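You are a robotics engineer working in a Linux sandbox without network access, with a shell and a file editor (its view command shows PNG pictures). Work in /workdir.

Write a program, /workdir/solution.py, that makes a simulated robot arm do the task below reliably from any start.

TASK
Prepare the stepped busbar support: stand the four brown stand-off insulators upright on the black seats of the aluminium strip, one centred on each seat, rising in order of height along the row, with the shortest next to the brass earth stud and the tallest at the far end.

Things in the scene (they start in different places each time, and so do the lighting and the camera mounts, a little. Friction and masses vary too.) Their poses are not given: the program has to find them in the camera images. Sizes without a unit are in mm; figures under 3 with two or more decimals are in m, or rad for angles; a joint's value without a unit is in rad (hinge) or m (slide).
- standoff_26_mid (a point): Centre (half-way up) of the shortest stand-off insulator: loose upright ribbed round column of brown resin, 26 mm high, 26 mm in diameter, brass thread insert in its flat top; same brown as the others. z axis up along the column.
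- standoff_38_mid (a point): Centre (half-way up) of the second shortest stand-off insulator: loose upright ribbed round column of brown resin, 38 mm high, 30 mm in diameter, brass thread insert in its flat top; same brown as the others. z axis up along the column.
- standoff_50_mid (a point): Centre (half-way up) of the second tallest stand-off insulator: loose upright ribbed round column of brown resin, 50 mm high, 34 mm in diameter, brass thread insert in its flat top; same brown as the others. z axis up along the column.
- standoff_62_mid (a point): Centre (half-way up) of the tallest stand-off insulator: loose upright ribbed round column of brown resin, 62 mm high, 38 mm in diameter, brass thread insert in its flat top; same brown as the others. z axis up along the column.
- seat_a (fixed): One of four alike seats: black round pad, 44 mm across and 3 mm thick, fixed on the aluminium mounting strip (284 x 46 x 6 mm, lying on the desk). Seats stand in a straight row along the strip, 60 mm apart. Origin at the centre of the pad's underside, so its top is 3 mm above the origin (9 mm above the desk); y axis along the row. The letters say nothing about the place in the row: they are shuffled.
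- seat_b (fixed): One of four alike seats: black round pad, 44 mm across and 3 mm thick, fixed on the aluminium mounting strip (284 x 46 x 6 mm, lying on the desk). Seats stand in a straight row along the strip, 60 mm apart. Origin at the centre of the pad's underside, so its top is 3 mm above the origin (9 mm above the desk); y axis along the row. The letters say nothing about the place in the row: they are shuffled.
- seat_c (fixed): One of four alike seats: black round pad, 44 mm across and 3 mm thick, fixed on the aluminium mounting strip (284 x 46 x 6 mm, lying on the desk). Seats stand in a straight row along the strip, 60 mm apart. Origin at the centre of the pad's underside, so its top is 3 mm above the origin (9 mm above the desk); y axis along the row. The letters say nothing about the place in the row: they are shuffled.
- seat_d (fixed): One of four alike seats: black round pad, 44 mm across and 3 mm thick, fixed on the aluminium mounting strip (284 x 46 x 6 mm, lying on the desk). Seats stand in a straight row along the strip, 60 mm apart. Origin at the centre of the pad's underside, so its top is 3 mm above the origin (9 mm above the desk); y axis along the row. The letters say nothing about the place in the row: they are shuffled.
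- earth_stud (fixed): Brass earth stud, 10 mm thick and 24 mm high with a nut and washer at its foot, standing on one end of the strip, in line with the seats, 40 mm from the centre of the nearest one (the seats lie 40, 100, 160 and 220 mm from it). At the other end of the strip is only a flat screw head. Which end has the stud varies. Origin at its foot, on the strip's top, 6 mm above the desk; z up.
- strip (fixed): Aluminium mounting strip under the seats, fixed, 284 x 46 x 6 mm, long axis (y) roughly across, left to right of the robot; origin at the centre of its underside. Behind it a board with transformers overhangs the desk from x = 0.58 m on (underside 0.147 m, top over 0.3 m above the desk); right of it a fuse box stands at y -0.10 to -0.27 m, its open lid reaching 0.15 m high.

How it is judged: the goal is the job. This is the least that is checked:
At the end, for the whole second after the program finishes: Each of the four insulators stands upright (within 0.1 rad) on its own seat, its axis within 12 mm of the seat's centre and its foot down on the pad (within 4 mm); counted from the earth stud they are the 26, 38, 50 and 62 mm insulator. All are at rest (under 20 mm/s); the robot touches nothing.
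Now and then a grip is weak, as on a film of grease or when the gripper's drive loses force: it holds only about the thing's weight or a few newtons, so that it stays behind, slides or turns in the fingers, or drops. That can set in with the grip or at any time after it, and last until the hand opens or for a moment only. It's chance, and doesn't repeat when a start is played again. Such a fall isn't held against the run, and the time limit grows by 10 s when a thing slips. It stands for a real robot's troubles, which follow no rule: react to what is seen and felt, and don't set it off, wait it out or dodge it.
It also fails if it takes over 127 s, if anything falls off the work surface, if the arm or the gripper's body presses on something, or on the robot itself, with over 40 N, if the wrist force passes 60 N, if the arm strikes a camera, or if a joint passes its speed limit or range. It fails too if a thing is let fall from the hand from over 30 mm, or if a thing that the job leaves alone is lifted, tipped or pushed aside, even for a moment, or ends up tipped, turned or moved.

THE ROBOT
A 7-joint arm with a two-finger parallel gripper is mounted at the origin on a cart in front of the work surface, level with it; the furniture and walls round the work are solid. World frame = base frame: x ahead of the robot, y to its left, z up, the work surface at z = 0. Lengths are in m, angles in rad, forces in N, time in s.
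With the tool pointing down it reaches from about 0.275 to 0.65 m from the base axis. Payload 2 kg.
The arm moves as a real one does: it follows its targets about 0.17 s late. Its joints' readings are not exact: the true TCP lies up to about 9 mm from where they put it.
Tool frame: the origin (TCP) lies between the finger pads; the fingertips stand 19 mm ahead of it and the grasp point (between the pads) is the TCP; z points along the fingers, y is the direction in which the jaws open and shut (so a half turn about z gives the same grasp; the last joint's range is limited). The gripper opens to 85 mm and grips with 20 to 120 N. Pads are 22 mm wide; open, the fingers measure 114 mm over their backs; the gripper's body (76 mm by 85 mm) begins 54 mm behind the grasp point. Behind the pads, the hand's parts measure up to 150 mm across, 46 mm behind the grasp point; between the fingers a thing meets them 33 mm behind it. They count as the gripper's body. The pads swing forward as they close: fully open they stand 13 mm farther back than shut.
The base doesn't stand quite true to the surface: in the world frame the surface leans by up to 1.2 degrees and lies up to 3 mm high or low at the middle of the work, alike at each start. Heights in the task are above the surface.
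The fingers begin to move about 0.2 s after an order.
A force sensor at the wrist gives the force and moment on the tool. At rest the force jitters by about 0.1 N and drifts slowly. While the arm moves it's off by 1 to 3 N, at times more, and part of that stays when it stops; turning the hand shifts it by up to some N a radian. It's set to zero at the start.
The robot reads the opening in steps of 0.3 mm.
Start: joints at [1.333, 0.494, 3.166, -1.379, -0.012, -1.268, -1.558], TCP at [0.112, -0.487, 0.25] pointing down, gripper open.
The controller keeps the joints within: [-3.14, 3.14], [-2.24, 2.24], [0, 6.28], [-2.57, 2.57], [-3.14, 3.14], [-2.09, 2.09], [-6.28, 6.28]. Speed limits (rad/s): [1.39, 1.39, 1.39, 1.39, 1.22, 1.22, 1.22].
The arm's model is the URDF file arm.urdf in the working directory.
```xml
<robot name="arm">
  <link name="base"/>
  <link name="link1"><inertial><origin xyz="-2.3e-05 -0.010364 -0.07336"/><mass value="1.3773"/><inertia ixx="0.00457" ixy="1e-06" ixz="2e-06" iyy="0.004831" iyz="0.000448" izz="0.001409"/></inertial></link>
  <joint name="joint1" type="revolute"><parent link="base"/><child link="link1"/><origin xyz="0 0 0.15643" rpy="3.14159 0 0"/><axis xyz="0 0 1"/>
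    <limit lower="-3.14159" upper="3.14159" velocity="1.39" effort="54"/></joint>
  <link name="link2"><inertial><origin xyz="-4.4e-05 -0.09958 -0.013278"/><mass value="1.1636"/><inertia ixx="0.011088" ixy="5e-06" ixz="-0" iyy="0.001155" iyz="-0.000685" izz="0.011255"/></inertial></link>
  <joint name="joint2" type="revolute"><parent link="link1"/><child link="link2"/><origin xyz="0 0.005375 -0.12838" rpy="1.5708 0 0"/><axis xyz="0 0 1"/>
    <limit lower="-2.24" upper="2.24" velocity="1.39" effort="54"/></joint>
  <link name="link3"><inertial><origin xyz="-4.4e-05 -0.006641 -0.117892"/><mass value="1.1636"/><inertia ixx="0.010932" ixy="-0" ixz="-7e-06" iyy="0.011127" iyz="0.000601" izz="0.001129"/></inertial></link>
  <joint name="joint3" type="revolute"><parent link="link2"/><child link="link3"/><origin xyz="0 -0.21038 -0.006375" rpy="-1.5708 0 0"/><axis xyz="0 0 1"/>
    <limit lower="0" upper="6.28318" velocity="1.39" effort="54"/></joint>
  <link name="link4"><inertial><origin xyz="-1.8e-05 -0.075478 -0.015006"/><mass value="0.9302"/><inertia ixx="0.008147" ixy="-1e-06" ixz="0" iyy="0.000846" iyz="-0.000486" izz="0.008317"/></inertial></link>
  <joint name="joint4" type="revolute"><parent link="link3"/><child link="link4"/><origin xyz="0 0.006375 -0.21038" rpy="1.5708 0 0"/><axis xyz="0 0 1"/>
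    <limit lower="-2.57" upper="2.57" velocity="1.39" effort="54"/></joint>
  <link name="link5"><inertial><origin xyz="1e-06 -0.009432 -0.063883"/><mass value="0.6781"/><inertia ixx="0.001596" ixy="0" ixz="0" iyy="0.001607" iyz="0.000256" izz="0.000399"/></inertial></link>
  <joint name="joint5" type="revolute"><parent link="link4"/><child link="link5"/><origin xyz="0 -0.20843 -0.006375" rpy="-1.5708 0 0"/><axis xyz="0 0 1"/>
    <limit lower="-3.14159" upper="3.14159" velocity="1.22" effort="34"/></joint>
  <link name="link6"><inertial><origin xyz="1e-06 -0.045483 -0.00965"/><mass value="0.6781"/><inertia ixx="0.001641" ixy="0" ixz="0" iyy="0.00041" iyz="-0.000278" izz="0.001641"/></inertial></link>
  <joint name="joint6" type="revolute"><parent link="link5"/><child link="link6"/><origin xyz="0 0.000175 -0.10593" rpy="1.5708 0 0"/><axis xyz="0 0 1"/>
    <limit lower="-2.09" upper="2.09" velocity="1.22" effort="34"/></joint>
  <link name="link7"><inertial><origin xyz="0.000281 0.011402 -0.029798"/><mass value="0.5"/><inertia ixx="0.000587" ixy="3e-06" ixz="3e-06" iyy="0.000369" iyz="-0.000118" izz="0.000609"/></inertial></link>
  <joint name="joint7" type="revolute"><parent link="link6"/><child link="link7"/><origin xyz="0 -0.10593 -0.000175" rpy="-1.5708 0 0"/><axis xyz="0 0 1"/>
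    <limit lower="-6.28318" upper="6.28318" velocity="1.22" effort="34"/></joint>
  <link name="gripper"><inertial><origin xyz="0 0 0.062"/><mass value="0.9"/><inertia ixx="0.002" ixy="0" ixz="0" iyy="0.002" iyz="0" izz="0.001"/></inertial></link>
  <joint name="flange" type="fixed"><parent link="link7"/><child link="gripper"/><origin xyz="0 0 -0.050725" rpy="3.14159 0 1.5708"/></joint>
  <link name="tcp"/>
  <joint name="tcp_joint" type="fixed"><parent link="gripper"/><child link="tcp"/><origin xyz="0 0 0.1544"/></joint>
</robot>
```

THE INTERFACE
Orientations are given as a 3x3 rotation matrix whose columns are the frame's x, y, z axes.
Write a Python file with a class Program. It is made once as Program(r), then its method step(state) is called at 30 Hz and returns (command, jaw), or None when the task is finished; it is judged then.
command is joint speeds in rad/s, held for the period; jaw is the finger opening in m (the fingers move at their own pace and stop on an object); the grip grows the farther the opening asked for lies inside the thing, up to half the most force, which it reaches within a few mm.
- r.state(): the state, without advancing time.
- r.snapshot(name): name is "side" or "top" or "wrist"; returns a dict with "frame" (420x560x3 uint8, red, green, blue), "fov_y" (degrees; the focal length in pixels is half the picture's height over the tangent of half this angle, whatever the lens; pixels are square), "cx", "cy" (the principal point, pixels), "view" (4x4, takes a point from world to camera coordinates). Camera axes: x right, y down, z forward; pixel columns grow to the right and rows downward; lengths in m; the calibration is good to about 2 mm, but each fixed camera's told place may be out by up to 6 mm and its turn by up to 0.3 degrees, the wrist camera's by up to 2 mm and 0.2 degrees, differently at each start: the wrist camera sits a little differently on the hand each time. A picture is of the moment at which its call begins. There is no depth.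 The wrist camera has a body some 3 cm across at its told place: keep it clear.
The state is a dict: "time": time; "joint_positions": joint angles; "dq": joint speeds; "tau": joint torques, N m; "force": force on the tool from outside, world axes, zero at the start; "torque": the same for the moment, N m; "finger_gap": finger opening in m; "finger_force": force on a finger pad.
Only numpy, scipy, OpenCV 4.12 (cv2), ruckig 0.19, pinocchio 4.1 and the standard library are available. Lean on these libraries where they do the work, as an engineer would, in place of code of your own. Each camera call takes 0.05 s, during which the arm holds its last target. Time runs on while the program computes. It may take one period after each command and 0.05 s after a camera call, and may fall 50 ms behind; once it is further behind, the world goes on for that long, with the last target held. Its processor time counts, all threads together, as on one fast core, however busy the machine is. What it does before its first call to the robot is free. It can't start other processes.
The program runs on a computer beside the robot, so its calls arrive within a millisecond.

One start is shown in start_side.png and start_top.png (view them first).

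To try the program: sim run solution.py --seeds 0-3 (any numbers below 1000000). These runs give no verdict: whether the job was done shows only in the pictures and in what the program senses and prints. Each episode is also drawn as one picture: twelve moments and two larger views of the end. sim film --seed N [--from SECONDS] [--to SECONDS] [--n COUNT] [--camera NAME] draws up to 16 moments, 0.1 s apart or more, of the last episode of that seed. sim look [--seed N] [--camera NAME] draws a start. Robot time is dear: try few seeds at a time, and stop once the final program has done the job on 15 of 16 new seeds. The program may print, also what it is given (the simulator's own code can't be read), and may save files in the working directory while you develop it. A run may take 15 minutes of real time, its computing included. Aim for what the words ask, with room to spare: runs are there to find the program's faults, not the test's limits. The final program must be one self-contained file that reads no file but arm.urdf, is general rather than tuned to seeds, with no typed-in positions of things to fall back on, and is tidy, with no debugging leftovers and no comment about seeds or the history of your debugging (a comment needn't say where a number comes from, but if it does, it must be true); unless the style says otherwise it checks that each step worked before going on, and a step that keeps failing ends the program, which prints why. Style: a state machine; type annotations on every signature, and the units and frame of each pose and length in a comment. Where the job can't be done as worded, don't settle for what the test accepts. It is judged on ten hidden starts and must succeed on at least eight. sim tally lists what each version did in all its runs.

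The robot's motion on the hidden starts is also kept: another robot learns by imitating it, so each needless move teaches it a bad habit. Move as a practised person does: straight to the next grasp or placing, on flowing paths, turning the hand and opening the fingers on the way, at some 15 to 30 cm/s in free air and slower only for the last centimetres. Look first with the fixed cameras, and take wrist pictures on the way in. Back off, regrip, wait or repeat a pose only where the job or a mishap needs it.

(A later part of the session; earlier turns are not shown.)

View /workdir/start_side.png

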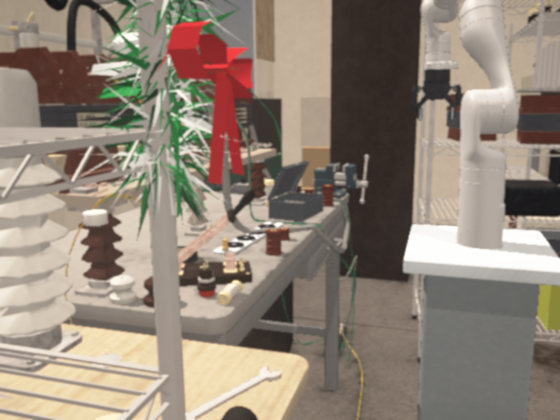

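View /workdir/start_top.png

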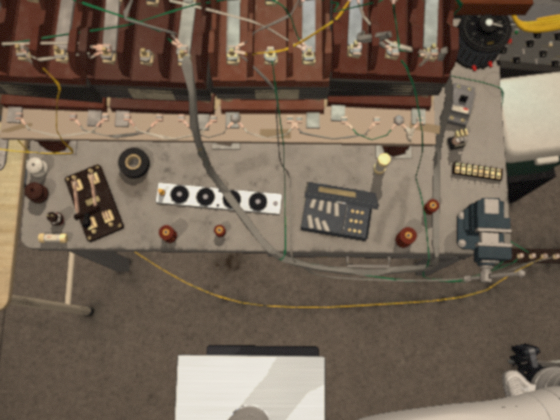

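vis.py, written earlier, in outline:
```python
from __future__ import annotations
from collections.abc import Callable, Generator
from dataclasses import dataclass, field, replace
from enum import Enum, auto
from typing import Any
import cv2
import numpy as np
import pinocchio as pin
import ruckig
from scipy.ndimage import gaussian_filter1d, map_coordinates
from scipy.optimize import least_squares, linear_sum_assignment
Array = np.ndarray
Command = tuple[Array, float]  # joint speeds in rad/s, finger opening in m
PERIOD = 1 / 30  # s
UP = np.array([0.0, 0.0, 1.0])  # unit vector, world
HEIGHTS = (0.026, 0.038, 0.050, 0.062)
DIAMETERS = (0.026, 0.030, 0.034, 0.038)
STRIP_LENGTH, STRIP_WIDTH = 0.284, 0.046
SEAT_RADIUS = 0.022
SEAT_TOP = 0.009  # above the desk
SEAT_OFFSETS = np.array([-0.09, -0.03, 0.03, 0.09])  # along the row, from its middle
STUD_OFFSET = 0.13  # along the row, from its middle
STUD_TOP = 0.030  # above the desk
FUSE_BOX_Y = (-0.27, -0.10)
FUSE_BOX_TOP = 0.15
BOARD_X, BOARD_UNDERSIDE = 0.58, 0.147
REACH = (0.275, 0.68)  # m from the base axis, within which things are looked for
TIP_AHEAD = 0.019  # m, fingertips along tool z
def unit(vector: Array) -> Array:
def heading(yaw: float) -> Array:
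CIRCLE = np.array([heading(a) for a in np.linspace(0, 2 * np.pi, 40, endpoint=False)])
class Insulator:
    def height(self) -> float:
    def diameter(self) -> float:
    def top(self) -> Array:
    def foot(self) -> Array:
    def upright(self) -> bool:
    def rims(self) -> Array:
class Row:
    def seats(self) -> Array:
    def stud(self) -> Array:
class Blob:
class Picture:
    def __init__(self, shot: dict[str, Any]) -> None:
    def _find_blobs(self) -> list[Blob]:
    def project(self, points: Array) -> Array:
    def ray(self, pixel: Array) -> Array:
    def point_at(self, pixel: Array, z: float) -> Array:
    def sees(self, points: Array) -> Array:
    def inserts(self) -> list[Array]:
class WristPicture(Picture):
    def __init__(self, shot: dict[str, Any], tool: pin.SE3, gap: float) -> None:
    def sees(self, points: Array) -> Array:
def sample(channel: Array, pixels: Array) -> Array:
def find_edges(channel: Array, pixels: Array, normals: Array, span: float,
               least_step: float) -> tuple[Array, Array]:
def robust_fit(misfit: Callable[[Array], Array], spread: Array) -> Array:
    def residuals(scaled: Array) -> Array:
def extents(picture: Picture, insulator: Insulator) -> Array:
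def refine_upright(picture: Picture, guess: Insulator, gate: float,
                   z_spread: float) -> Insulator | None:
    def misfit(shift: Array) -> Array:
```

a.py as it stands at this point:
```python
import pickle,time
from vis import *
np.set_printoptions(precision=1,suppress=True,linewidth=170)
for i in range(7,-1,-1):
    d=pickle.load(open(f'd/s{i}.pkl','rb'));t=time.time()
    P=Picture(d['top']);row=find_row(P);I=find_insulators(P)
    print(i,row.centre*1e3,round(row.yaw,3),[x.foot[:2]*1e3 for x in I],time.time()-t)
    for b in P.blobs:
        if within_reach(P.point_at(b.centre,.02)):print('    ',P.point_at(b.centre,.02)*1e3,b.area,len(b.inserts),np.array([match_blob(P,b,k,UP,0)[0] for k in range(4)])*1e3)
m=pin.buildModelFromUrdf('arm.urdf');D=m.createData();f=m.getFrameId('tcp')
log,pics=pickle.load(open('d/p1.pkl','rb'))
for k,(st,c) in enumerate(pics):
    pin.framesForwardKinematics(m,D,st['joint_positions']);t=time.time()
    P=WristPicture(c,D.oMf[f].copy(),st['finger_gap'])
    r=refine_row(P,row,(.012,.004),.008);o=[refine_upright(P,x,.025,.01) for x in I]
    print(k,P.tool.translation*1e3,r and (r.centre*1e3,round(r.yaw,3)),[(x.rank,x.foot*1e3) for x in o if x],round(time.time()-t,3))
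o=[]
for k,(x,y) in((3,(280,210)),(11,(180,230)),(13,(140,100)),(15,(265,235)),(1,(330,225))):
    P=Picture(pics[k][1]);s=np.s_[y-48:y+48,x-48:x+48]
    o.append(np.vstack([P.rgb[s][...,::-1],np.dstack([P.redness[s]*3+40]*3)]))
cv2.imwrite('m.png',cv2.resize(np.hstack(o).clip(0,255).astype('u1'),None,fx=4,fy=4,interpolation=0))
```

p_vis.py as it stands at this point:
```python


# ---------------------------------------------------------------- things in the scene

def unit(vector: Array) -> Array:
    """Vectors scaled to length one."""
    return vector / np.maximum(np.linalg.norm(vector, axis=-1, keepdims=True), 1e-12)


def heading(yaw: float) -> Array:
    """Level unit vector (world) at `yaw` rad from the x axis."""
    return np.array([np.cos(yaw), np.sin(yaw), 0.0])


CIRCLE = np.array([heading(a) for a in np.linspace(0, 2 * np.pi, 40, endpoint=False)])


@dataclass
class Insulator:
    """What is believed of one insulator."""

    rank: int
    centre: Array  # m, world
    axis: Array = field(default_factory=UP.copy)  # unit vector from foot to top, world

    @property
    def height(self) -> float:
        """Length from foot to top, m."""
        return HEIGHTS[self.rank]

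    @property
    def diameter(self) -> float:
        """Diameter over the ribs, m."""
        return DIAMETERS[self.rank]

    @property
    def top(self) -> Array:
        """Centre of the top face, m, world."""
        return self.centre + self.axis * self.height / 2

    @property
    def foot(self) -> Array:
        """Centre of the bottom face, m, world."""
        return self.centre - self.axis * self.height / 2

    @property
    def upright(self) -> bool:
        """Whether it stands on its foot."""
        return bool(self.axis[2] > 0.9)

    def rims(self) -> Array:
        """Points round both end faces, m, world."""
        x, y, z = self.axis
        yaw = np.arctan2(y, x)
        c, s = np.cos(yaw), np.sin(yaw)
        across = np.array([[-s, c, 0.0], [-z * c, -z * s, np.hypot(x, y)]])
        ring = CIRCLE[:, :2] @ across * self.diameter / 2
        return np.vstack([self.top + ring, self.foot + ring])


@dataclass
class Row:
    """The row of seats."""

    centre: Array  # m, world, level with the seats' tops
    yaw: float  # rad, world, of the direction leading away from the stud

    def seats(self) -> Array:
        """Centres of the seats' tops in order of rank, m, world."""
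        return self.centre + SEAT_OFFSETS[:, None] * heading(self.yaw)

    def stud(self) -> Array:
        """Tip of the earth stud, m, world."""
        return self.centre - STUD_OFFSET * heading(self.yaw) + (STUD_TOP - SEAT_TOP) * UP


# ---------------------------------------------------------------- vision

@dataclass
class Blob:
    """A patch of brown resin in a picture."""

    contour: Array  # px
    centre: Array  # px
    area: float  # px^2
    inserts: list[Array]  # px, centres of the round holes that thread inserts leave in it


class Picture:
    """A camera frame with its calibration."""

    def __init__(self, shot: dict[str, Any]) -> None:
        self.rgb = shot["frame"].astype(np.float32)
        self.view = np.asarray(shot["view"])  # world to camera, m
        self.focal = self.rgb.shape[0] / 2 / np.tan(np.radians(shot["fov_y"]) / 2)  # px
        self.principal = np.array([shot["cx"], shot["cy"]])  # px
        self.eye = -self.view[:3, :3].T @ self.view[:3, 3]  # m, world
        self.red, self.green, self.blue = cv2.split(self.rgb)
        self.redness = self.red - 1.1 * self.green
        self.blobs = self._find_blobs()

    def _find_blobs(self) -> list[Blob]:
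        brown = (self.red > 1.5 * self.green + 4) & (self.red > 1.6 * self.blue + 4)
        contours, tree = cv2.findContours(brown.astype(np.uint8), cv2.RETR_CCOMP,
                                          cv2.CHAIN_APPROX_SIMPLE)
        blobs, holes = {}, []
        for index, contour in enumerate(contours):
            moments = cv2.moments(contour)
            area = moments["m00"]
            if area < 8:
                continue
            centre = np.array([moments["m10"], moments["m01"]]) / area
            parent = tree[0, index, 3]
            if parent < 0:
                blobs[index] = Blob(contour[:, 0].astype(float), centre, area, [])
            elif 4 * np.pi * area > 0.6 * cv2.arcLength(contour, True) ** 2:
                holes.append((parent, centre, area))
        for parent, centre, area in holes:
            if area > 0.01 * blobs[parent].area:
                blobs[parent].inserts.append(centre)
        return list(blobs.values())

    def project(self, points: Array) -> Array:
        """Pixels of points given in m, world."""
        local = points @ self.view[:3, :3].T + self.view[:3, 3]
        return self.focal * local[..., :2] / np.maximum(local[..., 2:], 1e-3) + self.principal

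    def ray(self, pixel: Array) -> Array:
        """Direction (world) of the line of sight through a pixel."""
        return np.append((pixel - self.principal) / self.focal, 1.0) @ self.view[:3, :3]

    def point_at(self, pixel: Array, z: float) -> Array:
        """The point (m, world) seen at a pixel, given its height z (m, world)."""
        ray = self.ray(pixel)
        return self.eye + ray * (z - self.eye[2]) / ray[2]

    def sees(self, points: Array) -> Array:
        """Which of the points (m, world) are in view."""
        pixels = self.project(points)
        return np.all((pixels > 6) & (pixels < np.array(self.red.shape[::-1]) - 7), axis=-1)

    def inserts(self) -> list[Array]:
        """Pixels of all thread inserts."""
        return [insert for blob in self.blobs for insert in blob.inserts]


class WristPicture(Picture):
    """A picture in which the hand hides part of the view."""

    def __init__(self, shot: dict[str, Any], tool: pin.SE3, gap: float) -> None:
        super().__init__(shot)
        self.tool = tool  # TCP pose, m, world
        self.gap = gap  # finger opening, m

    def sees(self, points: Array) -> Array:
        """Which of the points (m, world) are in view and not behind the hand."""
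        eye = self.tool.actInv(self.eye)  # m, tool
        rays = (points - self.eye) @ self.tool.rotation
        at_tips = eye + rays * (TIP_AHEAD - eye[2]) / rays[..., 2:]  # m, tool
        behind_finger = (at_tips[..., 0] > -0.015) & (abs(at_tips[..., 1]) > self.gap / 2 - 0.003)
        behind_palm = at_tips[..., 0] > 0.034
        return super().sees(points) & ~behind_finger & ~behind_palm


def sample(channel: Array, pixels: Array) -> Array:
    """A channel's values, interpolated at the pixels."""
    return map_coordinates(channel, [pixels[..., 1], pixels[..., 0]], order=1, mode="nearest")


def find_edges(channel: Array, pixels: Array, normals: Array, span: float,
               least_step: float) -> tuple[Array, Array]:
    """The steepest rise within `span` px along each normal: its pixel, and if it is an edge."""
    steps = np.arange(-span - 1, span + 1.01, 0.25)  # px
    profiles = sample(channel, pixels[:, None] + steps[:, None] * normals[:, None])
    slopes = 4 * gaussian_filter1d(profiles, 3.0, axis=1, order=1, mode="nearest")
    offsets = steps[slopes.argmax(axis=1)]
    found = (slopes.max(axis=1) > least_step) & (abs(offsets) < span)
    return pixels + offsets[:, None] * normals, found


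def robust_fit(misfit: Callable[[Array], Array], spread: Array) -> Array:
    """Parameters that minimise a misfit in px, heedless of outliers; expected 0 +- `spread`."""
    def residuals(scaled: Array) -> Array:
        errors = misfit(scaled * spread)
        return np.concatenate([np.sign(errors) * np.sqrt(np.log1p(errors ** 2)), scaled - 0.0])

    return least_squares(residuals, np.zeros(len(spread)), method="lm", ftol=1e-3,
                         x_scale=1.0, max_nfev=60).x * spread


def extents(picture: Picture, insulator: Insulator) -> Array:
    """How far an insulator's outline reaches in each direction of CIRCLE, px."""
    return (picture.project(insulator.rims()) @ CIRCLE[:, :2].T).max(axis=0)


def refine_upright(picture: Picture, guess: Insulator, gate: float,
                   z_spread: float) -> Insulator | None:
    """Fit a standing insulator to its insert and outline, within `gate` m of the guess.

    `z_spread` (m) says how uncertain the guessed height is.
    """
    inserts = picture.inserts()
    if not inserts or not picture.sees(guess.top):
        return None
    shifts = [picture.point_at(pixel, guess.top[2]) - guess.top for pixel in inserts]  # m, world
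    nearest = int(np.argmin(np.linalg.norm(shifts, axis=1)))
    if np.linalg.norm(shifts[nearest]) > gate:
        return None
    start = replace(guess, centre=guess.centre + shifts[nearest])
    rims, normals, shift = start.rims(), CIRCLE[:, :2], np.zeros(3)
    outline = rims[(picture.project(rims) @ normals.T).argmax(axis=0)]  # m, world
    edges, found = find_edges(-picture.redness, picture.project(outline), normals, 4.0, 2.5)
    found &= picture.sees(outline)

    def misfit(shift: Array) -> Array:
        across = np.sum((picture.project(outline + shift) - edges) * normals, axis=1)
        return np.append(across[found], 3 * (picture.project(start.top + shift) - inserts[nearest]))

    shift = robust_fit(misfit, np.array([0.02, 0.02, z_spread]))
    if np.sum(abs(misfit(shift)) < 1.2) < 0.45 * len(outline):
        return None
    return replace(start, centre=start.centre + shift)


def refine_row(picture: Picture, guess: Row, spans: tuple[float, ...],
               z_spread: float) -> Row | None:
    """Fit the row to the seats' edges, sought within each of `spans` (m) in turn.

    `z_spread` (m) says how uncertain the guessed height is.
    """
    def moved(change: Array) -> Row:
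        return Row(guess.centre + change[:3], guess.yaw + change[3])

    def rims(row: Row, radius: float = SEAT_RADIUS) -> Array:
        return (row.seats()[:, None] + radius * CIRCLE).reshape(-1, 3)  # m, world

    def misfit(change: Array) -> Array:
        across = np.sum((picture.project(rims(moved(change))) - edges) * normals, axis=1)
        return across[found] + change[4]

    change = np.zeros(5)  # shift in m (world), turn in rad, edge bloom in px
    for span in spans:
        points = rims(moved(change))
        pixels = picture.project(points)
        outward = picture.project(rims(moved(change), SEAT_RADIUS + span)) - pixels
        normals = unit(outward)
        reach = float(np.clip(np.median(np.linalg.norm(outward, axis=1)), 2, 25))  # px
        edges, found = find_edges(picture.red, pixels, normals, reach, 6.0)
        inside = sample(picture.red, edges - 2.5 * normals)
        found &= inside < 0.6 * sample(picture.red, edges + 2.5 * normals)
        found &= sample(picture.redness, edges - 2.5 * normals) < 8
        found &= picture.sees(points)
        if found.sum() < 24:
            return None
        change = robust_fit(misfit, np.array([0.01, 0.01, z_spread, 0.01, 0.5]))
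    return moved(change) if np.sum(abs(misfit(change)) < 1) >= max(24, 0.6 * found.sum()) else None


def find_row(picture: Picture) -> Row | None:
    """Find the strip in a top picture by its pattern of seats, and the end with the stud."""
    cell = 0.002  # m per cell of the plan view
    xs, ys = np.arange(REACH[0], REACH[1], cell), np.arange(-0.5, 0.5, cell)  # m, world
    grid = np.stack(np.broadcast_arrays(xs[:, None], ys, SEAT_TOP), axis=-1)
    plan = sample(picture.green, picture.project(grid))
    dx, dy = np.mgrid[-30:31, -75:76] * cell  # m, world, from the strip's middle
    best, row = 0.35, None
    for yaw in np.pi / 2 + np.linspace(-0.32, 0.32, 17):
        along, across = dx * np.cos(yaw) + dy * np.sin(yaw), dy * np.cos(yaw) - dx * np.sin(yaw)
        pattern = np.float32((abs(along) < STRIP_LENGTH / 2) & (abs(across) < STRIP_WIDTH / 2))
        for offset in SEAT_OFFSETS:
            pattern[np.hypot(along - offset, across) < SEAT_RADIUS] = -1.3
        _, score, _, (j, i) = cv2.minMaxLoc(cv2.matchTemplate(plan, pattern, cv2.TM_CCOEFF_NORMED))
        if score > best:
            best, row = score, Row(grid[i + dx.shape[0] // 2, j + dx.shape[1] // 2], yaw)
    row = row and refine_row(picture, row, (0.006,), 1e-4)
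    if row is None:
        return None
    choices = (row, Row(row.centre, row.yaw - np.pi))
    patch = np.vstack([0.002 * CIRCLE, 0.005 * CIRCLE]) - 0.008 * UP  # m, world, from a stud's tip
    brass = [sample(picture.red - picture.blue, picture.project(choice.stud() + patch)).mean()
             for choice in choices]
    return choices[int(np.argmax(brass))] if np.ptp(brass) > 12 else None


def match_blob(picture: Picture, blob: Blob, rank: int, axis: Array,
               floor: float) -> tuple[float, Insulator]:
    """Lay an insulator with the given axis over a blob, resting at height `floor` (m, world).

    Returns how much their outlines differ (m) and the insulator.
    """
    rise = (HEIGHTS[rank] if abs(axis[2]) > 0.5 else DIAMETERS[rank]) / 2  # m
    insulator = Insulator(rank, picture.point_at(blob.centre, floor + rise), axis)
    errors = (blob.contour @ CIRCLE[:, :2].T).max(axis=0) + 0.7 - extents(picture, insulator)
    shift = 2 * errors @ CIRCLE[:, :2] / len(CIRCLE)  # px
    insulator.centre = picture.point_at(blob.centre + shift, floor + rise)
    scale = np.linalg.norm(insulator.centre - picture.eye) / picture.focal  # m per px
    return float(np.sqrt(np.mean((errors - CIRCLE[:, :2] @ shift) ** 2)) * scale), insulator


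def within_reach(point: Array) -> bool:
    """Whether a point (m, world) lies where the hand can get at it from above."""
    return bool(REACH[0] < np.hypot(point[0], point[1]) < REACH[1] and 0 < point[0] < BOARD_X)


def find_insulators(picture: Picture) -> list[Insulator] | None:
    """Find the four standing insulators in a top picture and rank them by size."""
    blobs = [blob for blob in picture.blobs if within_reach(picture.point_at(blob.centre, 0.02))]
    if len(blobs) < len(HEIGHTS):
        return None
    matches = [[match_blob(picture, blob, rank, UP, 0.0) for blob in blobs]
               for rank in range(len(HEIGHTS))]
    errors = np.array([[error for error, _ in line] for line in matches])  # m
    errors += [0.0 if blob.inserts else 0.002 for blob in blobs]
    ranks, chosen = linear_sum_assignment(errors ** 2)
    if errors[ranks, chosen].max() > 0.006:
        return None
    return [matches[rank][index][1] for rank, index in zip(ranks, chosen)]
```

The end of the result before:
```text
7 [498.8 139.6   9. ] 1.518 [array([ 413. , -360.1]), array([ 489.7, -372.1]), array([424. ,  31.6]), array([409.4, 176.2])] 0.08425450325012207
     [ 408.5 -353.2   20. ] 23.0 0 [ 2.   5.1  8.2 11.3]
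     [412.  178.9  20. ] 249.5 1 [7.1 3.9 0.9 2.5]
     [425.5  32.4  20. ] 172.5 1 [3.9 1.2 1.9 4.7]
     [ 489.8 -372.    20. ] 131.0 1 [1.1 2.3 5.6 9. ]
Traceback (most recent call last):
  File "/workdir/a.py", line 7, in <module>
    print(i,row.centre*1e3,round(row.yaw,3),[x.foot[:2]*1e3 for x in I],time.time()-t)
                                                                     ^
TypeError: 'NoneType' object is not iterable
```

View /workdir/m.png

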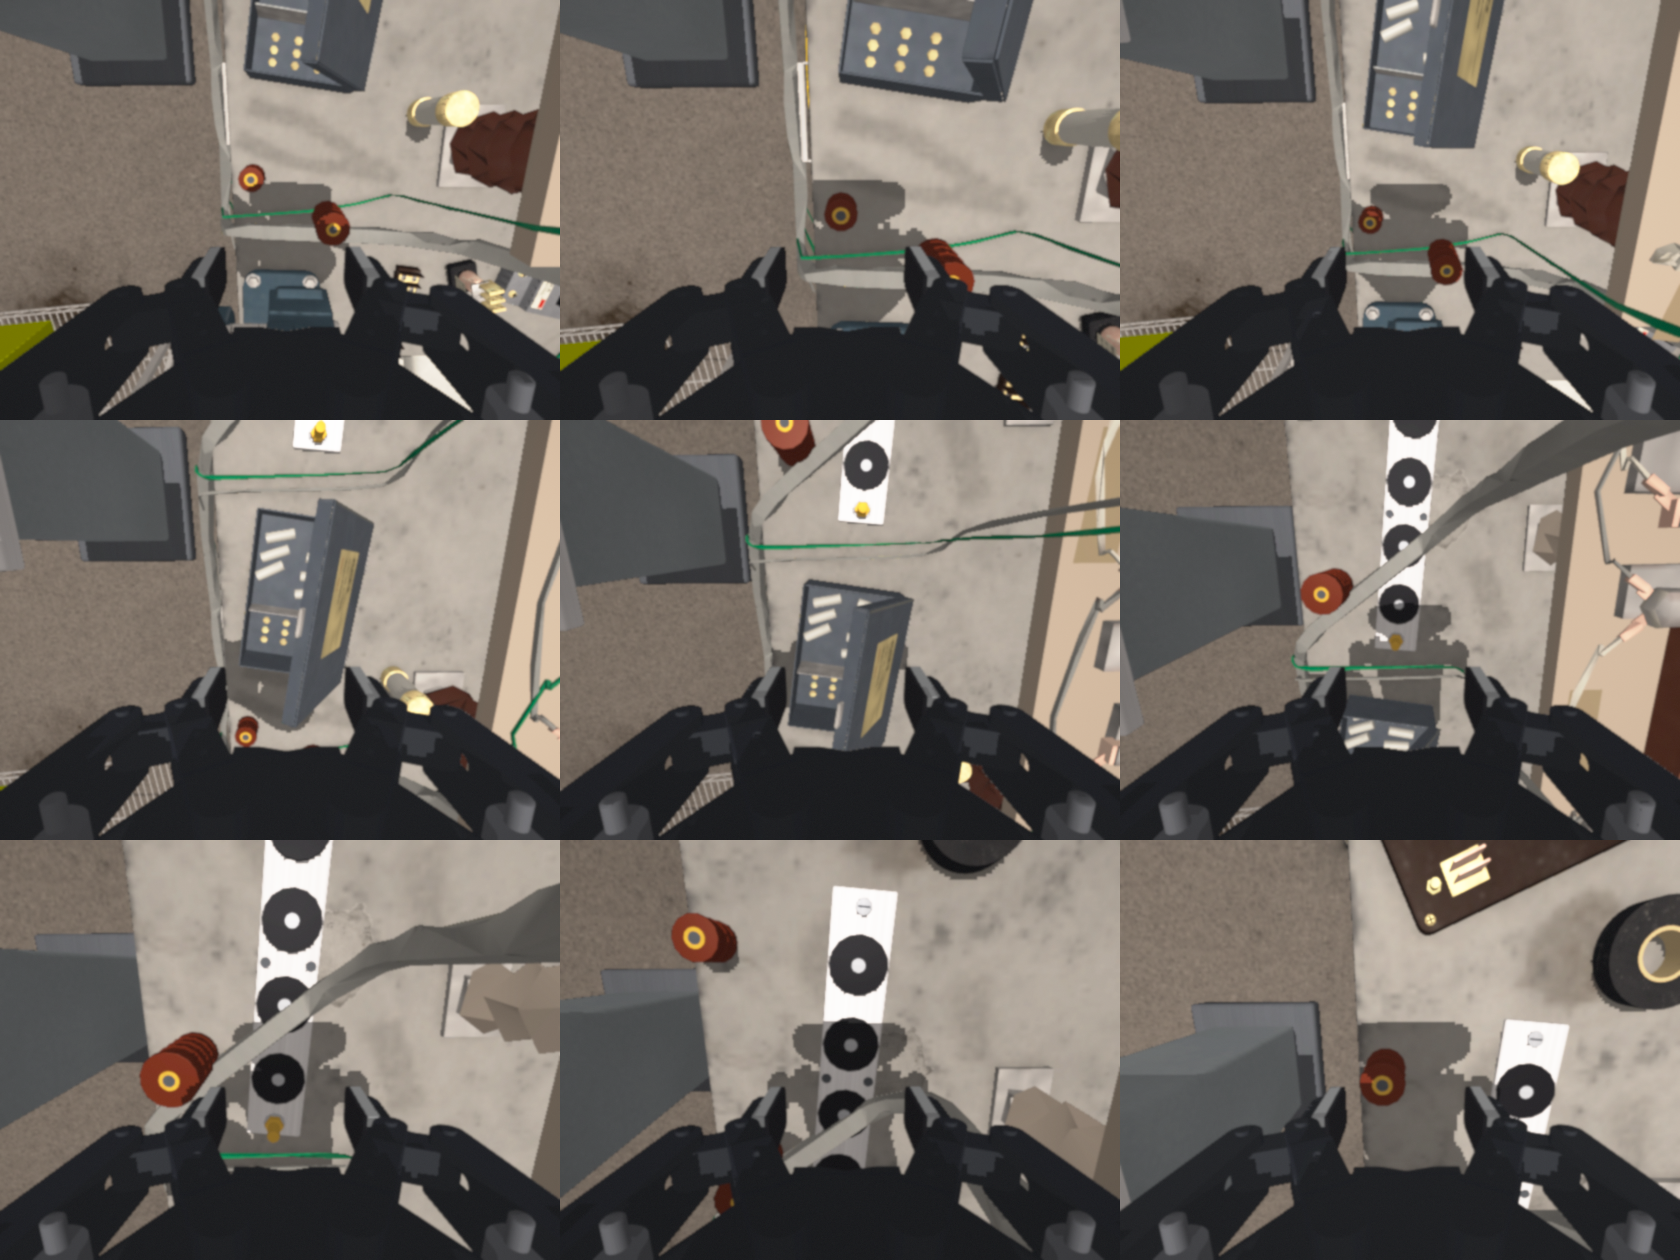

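```bash
cd /workdir; cat > b.py <<'E'
import pickle
from vis import *
o=[]
for i in range(8):
    P=Picture(pickle.load(open(f'd/s{i}.pkl','rb'))['top'])
    k=np.median(P.red/(P.green+1e-3));print(k,np.median(P.blue/(P.green+1e-3)))
    y=int(P.project(np.array([.46,0,0]))[1]);s=np.s_[y-38:y+38,110:450]
    r=P.red-k*P.green
    o.append(np.hstack([P.rgb[s][...,::-1],np.dstack([r[s]*3+20]*3),np.dstack([(r>.2*P.green+6)[s]*255]*3)]))
a=cv2.resize(np.vstack(o).clip(0,255).astype('u1'),None,fx=2,fy=2,interpolation=0)
cv2.imwrite('m.png',a)
log,pics=pickle.load(open('d/p1.pkl','rb'))
o=[]
for k,(x,y) in((3,(280,210)),(11,(180,230)),(13,(140,100)),(15,(265,235)),(1,(330,225))):
    P=Picture(pics[k][1]);s=np.s_[y-48:y+48,x-48:x+48];k=np.median(P.red/(P.green+1e-3));r=P.red-k*P.green;print(k)
    o.append(np.vstack([P.rgb[s][...,::-1],np.dstack([r[s]*3+40]*3),np.dstack([(r>.2*P.green+6)[s]*255]*3)]))
cv2.imwrite('m2.png',cv2.resize(np.hstack(o).clip(0,255).astype('u1'),None,fx=3,fy=3,interpolation=0))
E
python3 b.py
```

View /workdir/m.png

View /workdir/m2.png

```text
1.1058693 0.87499005
1.1317297 0.8279481
1.1110998 0.86205906
1.1066519 0.8965414
1.0571127 0.9278255
1.0624949 0.93021095
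1.0675532 0.9350528
1.0652096 0.9115584
1.054342
1.0508415
1.0535651
1.0552428
1.0544502
```

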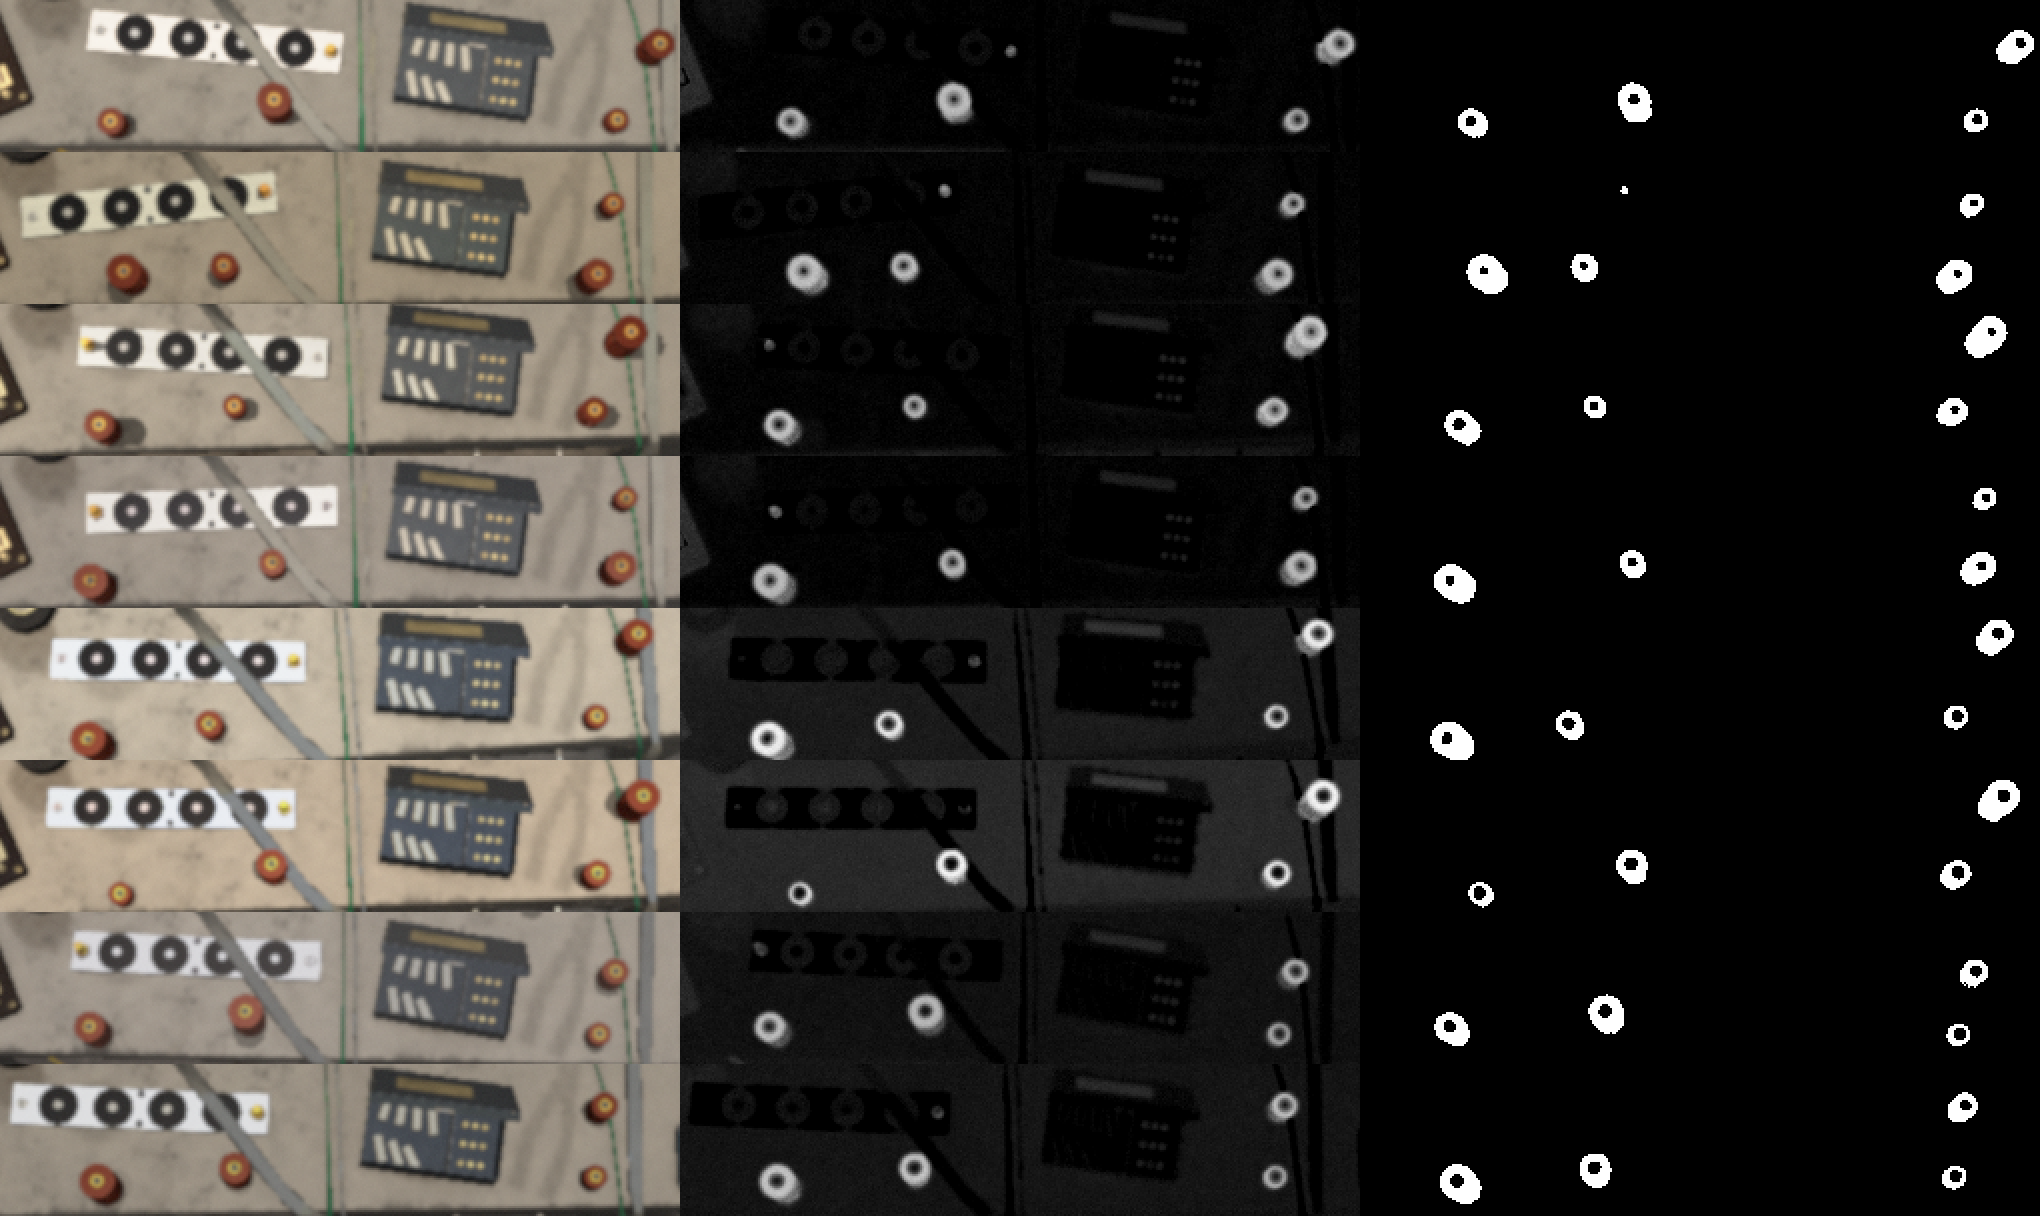

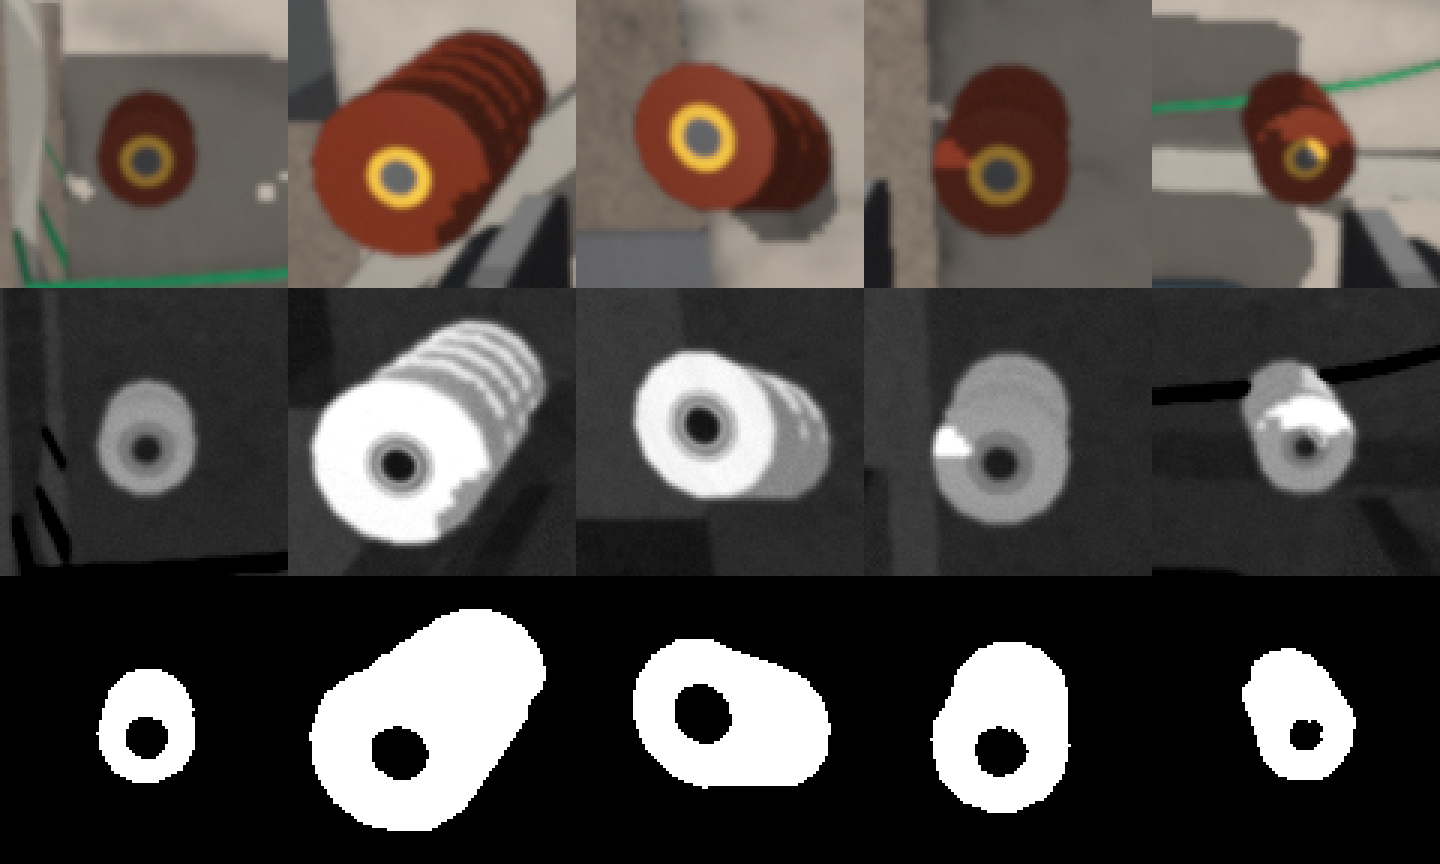

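```bash
cd /workdir; python3 - <<'E'
s=open('p_vis.py').read()
s=s.replace('''        self.redness = self.red - 1.1 * self.green
''','''        tint = np.median(self.red[::8, ::8] / (self.green[::8, ::8] + 0.01))
        self.redness = self.red - np.float32(np.clip(tint, 1.0, 1.2)) * self.green
''')
s=s.replace("brown = (self.red > 1.5 * self.green + 4) & (self.red > 1.6 * self.blue + 4)","brown = self.redness > self.BROWN_MARGIN * self.green + 6")
s=s.replace('''its calibration."""
''','''its calibration."""

    BROWN_MARGIN = 0.18  # least redness of resin, as a share of its green
''')
s=s.replace('''part of the view."""
''','''part of the view."""

    BROWN_MARGIN = 0.3
''').replace("scaled - 0.0","scaled")
open('p_vis.py','w').write(s)
E
cat p_head.py p_vis.py > vis.py; python3 a.py
```

```text
7 [498.8 139.6   9. ] 1.518 [array([ 413. , -360.8]), array([ 490. , -372.6]), array([424.5,  31.9]), array([409.8, 176.1])] 0.06695890426635742
     [ 411.9 -359.3   20. ] 98.5 1 [ 0.9  3.9  7.1 10.3]
     [412.2 179.   20. ] 286.0 1 [8.2 5.1 2.  1.4]
     [425.7  32.5  20. ] 200.0 1 [5.1 2.3 0.9 3.6]
     [450.2 395.1  20. ] 8.0 0 [ 9.1 13.  16.8 20.7]
     [463.  368.5  20. ] 13.5 0 [ 9.1 12.9 16.6 20.4]
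     [ 490.  -372.8   20. ] 150.5 1 [2.3 1.2 4.5 7.8]
6 [496.1  98.    9. ] -1.596 [array([ 412.8, -357.6]), array([ 481.8, -374.8]), array([404.9, 207.4]), array([424.3,  34.5])] 0.05962061882019043
     [ 411.6 -356.5   20. ] 89.5 1 [ 1.3  4.3  7.4 10.5]
     [406.2 209.   20. ] 208.5 1 [5.6 2.4 1.2 4.3]
     [426.9  36.1  20. ] 249.0 1 [7.8 4.9 2.  1.3]
     [ 482.  -374.9   20. ] 133.0 1 [1.7 1.8 5.1 8.4]
5 [499.1 131.2   9. ] 1.521 [array([400.4, 186.8]), array([ 399.9, -344.4]), array([422.6,  14.7]), array([ 479.6, -396.5])] 0.0527958869934082
     [399.5 185.4  20. ] 103.0 1 [0.5 3.4 6.5 9.6]
     [ 400.  -344.3   20. ] 151.0 1 [2.8 0.7 3.6 6.7]
     [424.1  15.5  20. ] 192.5 1 [5.3 2.5 0.9 3.5]
     [452.9 390.5  20. ] 10.0 0 [ 9.1 12.9 16.7 20.5]
     [465.  362.1  20. ] 20.0 0 [ 5.9  9.2 12.8 16.5]
     [ 483.  -399.7   20. ] 289.5 1 [9.3 5.8 2.4 1.2]
4 [496.5 111.4   9. ] 1.482 [array([ 395.5, -342.4]), array([417.9,  77.3]), array([ 478.1, -392.5]), array([407.3, 203.9])] 0.04824948310852051
     [409.8 206.9  20. ] 300.0 1 [8.9 5.7 2.5 1.1]
     [418.1  77.4  20. ] 144.0 1 [2.4 0.9 3.6 6.4]
     [ 394.4 -341.2   20. ] 99.0 1 [ 0.9  3.8  6.9 10. ]
     [458.5 363.6  20. ] 21.5 0 [ 6.5 10.1 13.8 17.5]
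     [ 479.6 -394.2   20. ] 220.0 1 [5.8 2.5 1.1 4.4]
3 [488.2  87.4   9. ] -1.558 [array([ 491. , -379.2]), array([421.8,  16.6]), array([ 409.5, -364.9]), array([400.2, 212.2])] 0.05032801628112793
     [402.5 215.3  20. ] 282.0 1 [8.7 5.5 2.3 1.2]
     [ 410.6 -366.3   20. ] 204.5 1 [5.3 2.2 1.1 4.2]
     [421.9  16.7  20. ] 127.0 1 [1.8 1.1 3.9 6.7]
     [ 489.7 -377.9   20. ] 87.5 1 [ 1.4  4.6  7.9 11.2]
2 [497.   97.9   9. ] -1.659 [array([430.2,  61.5]), array([ 409.8, -337.9]), array([409.2, 208.4]), array([ 491.2, -378.6])] 0.04848480224609375
     [410.6 210.1  20. ] 209.0 1 [5.9 2.6 0.8 3.9]
     [ 409.8 -338.    20. ] 151.5 1 [3.  1.  3.5 6.5]
     [429.   60.8  20. ] 87.0 1 [1.  3.8 6.7 9.6]
     [ 494.4 -381.7   20. ] 286.0 1 [9.4 6.  2.7 1.1]
1 [490.9 149.4   9. ] 1.656 [array([ 477.7, -365. ]), array([415.8,  63.5]), array([ 395.9, -338.5]), array([408. , 167.3])] 0.04929089546203613
     [ 397.1 -339.9   20. ] 209.0 1 [5.4 2.3 1.  4. ]
     [410.3 170.   20. ] 284.0 1 [8.4 5.3 2.2 1.2]
     [415.6  63.5  20. ] 137.5 1 [2.2 1.  3.7 6.6]
     [ 476.6 -363.5   20. ] 95.0 1 [ 1.2  4.4  7.6 10.9]
     [501.1  19.3  20. ] 9.0 0 [ 9.2 12.2 15.1 18.1]
0 [501.9  94.1   9. ] 1.465 [array([ 407.2, -348.8]), array([407.3, 203.3]), array([ 486.6, -393.2]), array([426.,  24.])] 0.047838687896728516
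     [ 406.1 -347.5   20. ] 99.0 1 [ 1.   4.   7.2 10.3]
     [407.4 203.3  20. ] 150.0 1 [2.3 1.  4.1 7.2]
     [428.5  25.3  20. ] 246.5 1 [7.6 4.7 2.  1.2]
     [ 488.1 -395.    20. ] 214.5 1 [5.7 2.3 1.5 4.8]
0 [ 239.9 -438.4  230.7] None [(0, array([ 421.3, -337.8,  -25.7])), (2, array([ 501.9, -384.9,  -18.3]))] 0.02
1 [ 440. -360.  200.] None [(0, array([ 405.1, -343.7,  -21.1])), (2, array([ 489.2, -388.6,  -14.5]))] 0.009
2 [ 431.7 -355.9  177. ] None [(0, array([ 406. , -343.7,  -17.5]))] 0.006
3 [ 410. -345.  120.] None [(0, array([ 407.8, -344. ,  -12.4]))] 0.007
4 [ 418.5 -349.3  145.7] None [(0, array([ 407.1, -343.8,  -14.2]))] 0.007
5 [ 440. -360.  210.] None [(0, array([ 405.2, -343.5,  -20.7])), (2, array([ 489.2, -388.4,  -14.8]))] 0.009
6 [ 443.  -312.5  209.9] None [(0, array([ 404.9, -346. ,  -19.6])), (2, array([ 488.7, -390. ,  -14.4]))] 0.008
7 [ 450. -200.  210.] None [] 0.004
8 [ 463.8 -133.6  210. ] (array([495.4, 103. ,   7.1]), np.float64(1.464)) [] 0.012
9 [490.   0. 210.] (array([492.6, 100.8,  14.6]), np.float64(1.484)) [(3, array([414. ,  27.6,  -6. ]))] 0.015
10 [490.5   8.5 184.1] (array([492.7, 100.7,  14.4]), np.float64(1.484)) [(3, array([414.6,  27.6,  -3.3]))] 0.013
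11 [490.  30. 120.] (array([493.3, 100.7,  14.1]), np.float64(1.484)) [] 0.011
12 [490.2  55.6 120. ] (array([493.2, 100.5,  13.7]), np.float64(1.484)) [] 0.012
13 [490. 120. 120.] (array([492.9,  99.9,  13.4]), np.float64(1.482)) [(1, array([391.9, 207.1,  -1.3]))] 0.012
14 [467.3 145.8 114.2] (array([493. ,  99.4,  13.2]), np.float64(1.48)) [(1, array([392.9, 205.5,  -1. ]))] 0.012
15 [410. 210. 100.] None [(1, array([396. , 202.9,   0.6]))] 0.007
```

```bash
cd /workdir; cat > b.py <<'E'
import pickle
from vis import *
np.set_printoptions(precision=1,suppress=True,linewidth=250)
I=find_insulators(Picture(pickle.load(open('d/s0.pkl','rb'))['top']))
log,pics=pickle.load(open('d/p1.pkl','rb'));Ps=[Picture(c) for s,c in pics]
for x in I:
    ob=[(P,u) for P in Ps for u in P.inserts() if np.linalg.norm(P.point_at(u,x.top[2])-x.top)<.025]
    r=least_squares(lambda p:np.concatenate([P.project(p)-u for P,u in ob]),x.top)
    print(x.rank,(r.x-x.height*UP)*1e3,r.fun)
    y=Insulator(x.rank,r.x-x.height/2*UP)
    for P,u in ob:
        rims=y.rims();n=CIRCLE[:,:2];ix=(P.project(rims)@n.T).argmax(0);o=P.project(rims[ix])
        e,f=find_edges(-P.redness,o,n,4,2.5);d=((e-o)*n).sum(1);sc=np.linalg.norm(P.eye-y.top)/P.focal*1e3
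        print('  ',u,'mm/px %.2f top %.2f bottom %.2f'%(sc,np.median(d[f&(ix<40)]),np.median(d[f&(ix>=40)])),d[::2])
E
python3 b.py
```

```text
0 [ 407.5 -340.5    1. ] [-0.1  0.1  0.2  0.3 -0.2 -0.4 -0.6 -0.3 -0.3 -0.4  0.1  0.1  0.4  0.1  0.9  0.7]
   [456.1 122.8] mm/px 1.22 top -1.25 bottom -1.75 [-1.2 -1.2 -1.3 -1.2 -1.  -1.  -1.5 -1.7 -1.7 -1.7 -2.  -1.7 -1.5 -1.2 -0.7 -0.8 -1.  -1.2 -1.3 -1.2]
   [250.2 179.1] mm/px 1.00 top -1.00 bottom -1.00 [-1.8 -1.2 -1.  -1.  -1.  -1.  -1.8 -1.  -1.  -1.  -1.  -1.  -0.7 -1.  -1.  -0.8 -1.  -1.  -1.  -1.7]
   [257.  187.7] mm/px 0.92 top -1.00 bottom -1.00 [-1.  -0.8 -1.  -1.  -0.8 -1.  -1.2 -1.  -1.3 -1.8 -1.  -1.  -0.7 -1.  -1.  -0.8 -0.8 -1.  -0.8 -1.2]
   [280.5 215.3] mm/px 0.75 top -1.00 bottom -1.00 [-0.8 -0.5 -0.8 -1.  -1.  -1.2 -1.2 -1.2 -1.7 -1.5 -1.8 -1.7 -1.3 -1.2 -1.2 -0.8 -0.8 -0.7 -0.3 -0.3]
   [270.4 202.5] mm/px 0.83 top -1.00 bottom -1.00 [-0.8 -0.5 -0.8 -1.  -0.8 -1.  -1.2 -1.  -1.5 -1.3 -1.2 -1.5 -1.  -1.  -1.  -1.  -0.8 -0.7 -0.5 -0.5]
   [251.3 177.8] mm/px 1.03 top -1.00 bottom -1.00 [-1.5 -1.2 -1.5 -1.2 -1.  -1.2 -1.8 -1.3 -1.  -1.  -0.8 -1.  -0.7 -0.7 -1.  -0.8 -0.8 -1.  -1.  -1.2]
   [249.3 222.7] mm/px 1.06 top -1.25 bottom -0.75 [-1.  -1.2 -1.5 -1.2 -1.5 -1.5 -1.2 -1.  -1.3 -0.8 -0.8 -0.5 -0.3 -0.3 -0.5 -0.8 -0.5 -1.  -1.  -1.2]
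   [245.1 316.8] mm/px 1.21 top -1.00 bottom -1.25 [-1.5 -2.  -2.  -2.  -1.5 -1.  -1.  -1.3 -0.7 -0.5 -0.5  0.  -0.2 -0.5 -0.8 -1.  -1.2 -1.5 -1.7 -1.7]
1 [396.7 205.8   9.9] [-0.1  0.1  0.  -0.1  0.1 -0. ]
   [133.8  97.5] mm/px 0.73 top -1.50 bottom -1.63 [-1.8 -1.5 -1.7 -1.7 -1.7 -2.2 -1.3 -1.3 -1.7 -2.  -1.8 -1.5 -1.5 -1.5 -1.2 -1.  -0.8 -0.5 -1.  -1.2]
   [170.1 140.4] mm/px 0.68 top -1.50 bottom -1.50 [-1.5 -1.5 -1.5 -1.5 -1.5 -1.2 -1.  -1.  -1.5 -1.5 -1.8 -1.5 -1.5 -1.3 -1.2 -1.5 -0.7 -0.8 -1.3 -1.5]
   [262. 245.] mm/px 0.64 top -1.50 bottom -0.75 [-1.2 -1.5 -1.7 -1.7 -1.7 -2.  -1.7 -1.5 -1.5 -1.5 -1.2 -0.8 -0.7 -0.5 -0.8 -1.  -0.8 -0.7 -0.8 -1.2]
2 [ 487.  -384.5    0.7] [-0.   0.   0.1 -0.3 -0.4 -0.1  0.3  0.3]
   [533.4 178.3] mm/px 1.29 top -1.50 bottom -2.00 [-1.5 -1.5 -1.5 -1.5 -1.5 -1.2 -4.2 -4.3 -3.8 -2.3 -2.  -1.7 -2.  -1.5 -1.  -0.5 -1.2 -0.7 -1.5 -1.3]
   [332.8 229.6] mm/px 0.96 top -1.50 bottom -0.75 [-2.  -2.  -2.  -1.7 -1.2 -1.8 -1.5 -1.  -1.5 -1.5 -1.  -1.2 -1.3 -0.7 -0.3 -0.2 -0.8 -0.5 -1.  -1. ]
   [331.6 226.2] mm/px 0.99 top -1.50 bottom -0.50 [-1.8 -2.  -2.2 -1.7 -1.2 -1.8 -1.2 -1.2 -1.3 -1.5 -1.2 -0.8 -1.3 -0.5 -0.3 -0.5 -0.3 -0.5 -1.  -1.5]
   [326.5 270.6] mm/px 1.04 top -1.50 bottom -0.25 [-1.5 -1.5 -1.5 -2.3 -2.5 -2.2 -2.3 -1.5 -1.  -1.2 -0.8 -0.8 -0.5 -0.2  0.  -0.2 -0.3 -0.2 -0.3 -1.5]
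3 [417.5  28.6   5.4] [ 0.4  0.1  0.3  0.3 -0.5 -0.3]
   [201.  174.1] mm/px 0.92 top -0.75 bottom -0.75 [-1.5 -3.8 -3.3 -1.3 -1.  -1.5 -1.2 -1.  -0.7 -0.5  0.  -0.2 -0.3 -0.5 -0.5  0.2  0.  -0.3 -0.7 -1.8]
   [192.8 188.6] mm/px 0.85 top -0.75 bottom -0.62 [-1.8 -3.8 -3.5 -1.5 -1.2 -1.5 -1.5 -1.3 -0.7  0.   0.   0.2 -0.5 -0.7  0.   0.   0.2 -0.3 -0.7 -1.2]
   [168.7 240.7] mm/px 0.68 top -1.75 bottom -0.50 [-0.8 -3.  -1.5 -1.7 -1.2 -1.5 -1.7 -1.7 -2.  -1.8 -1.8 -1.8 -1.3 -0.7 -0.5 -0.2 -0.2 -0.5 -0.7 -0.8]
```

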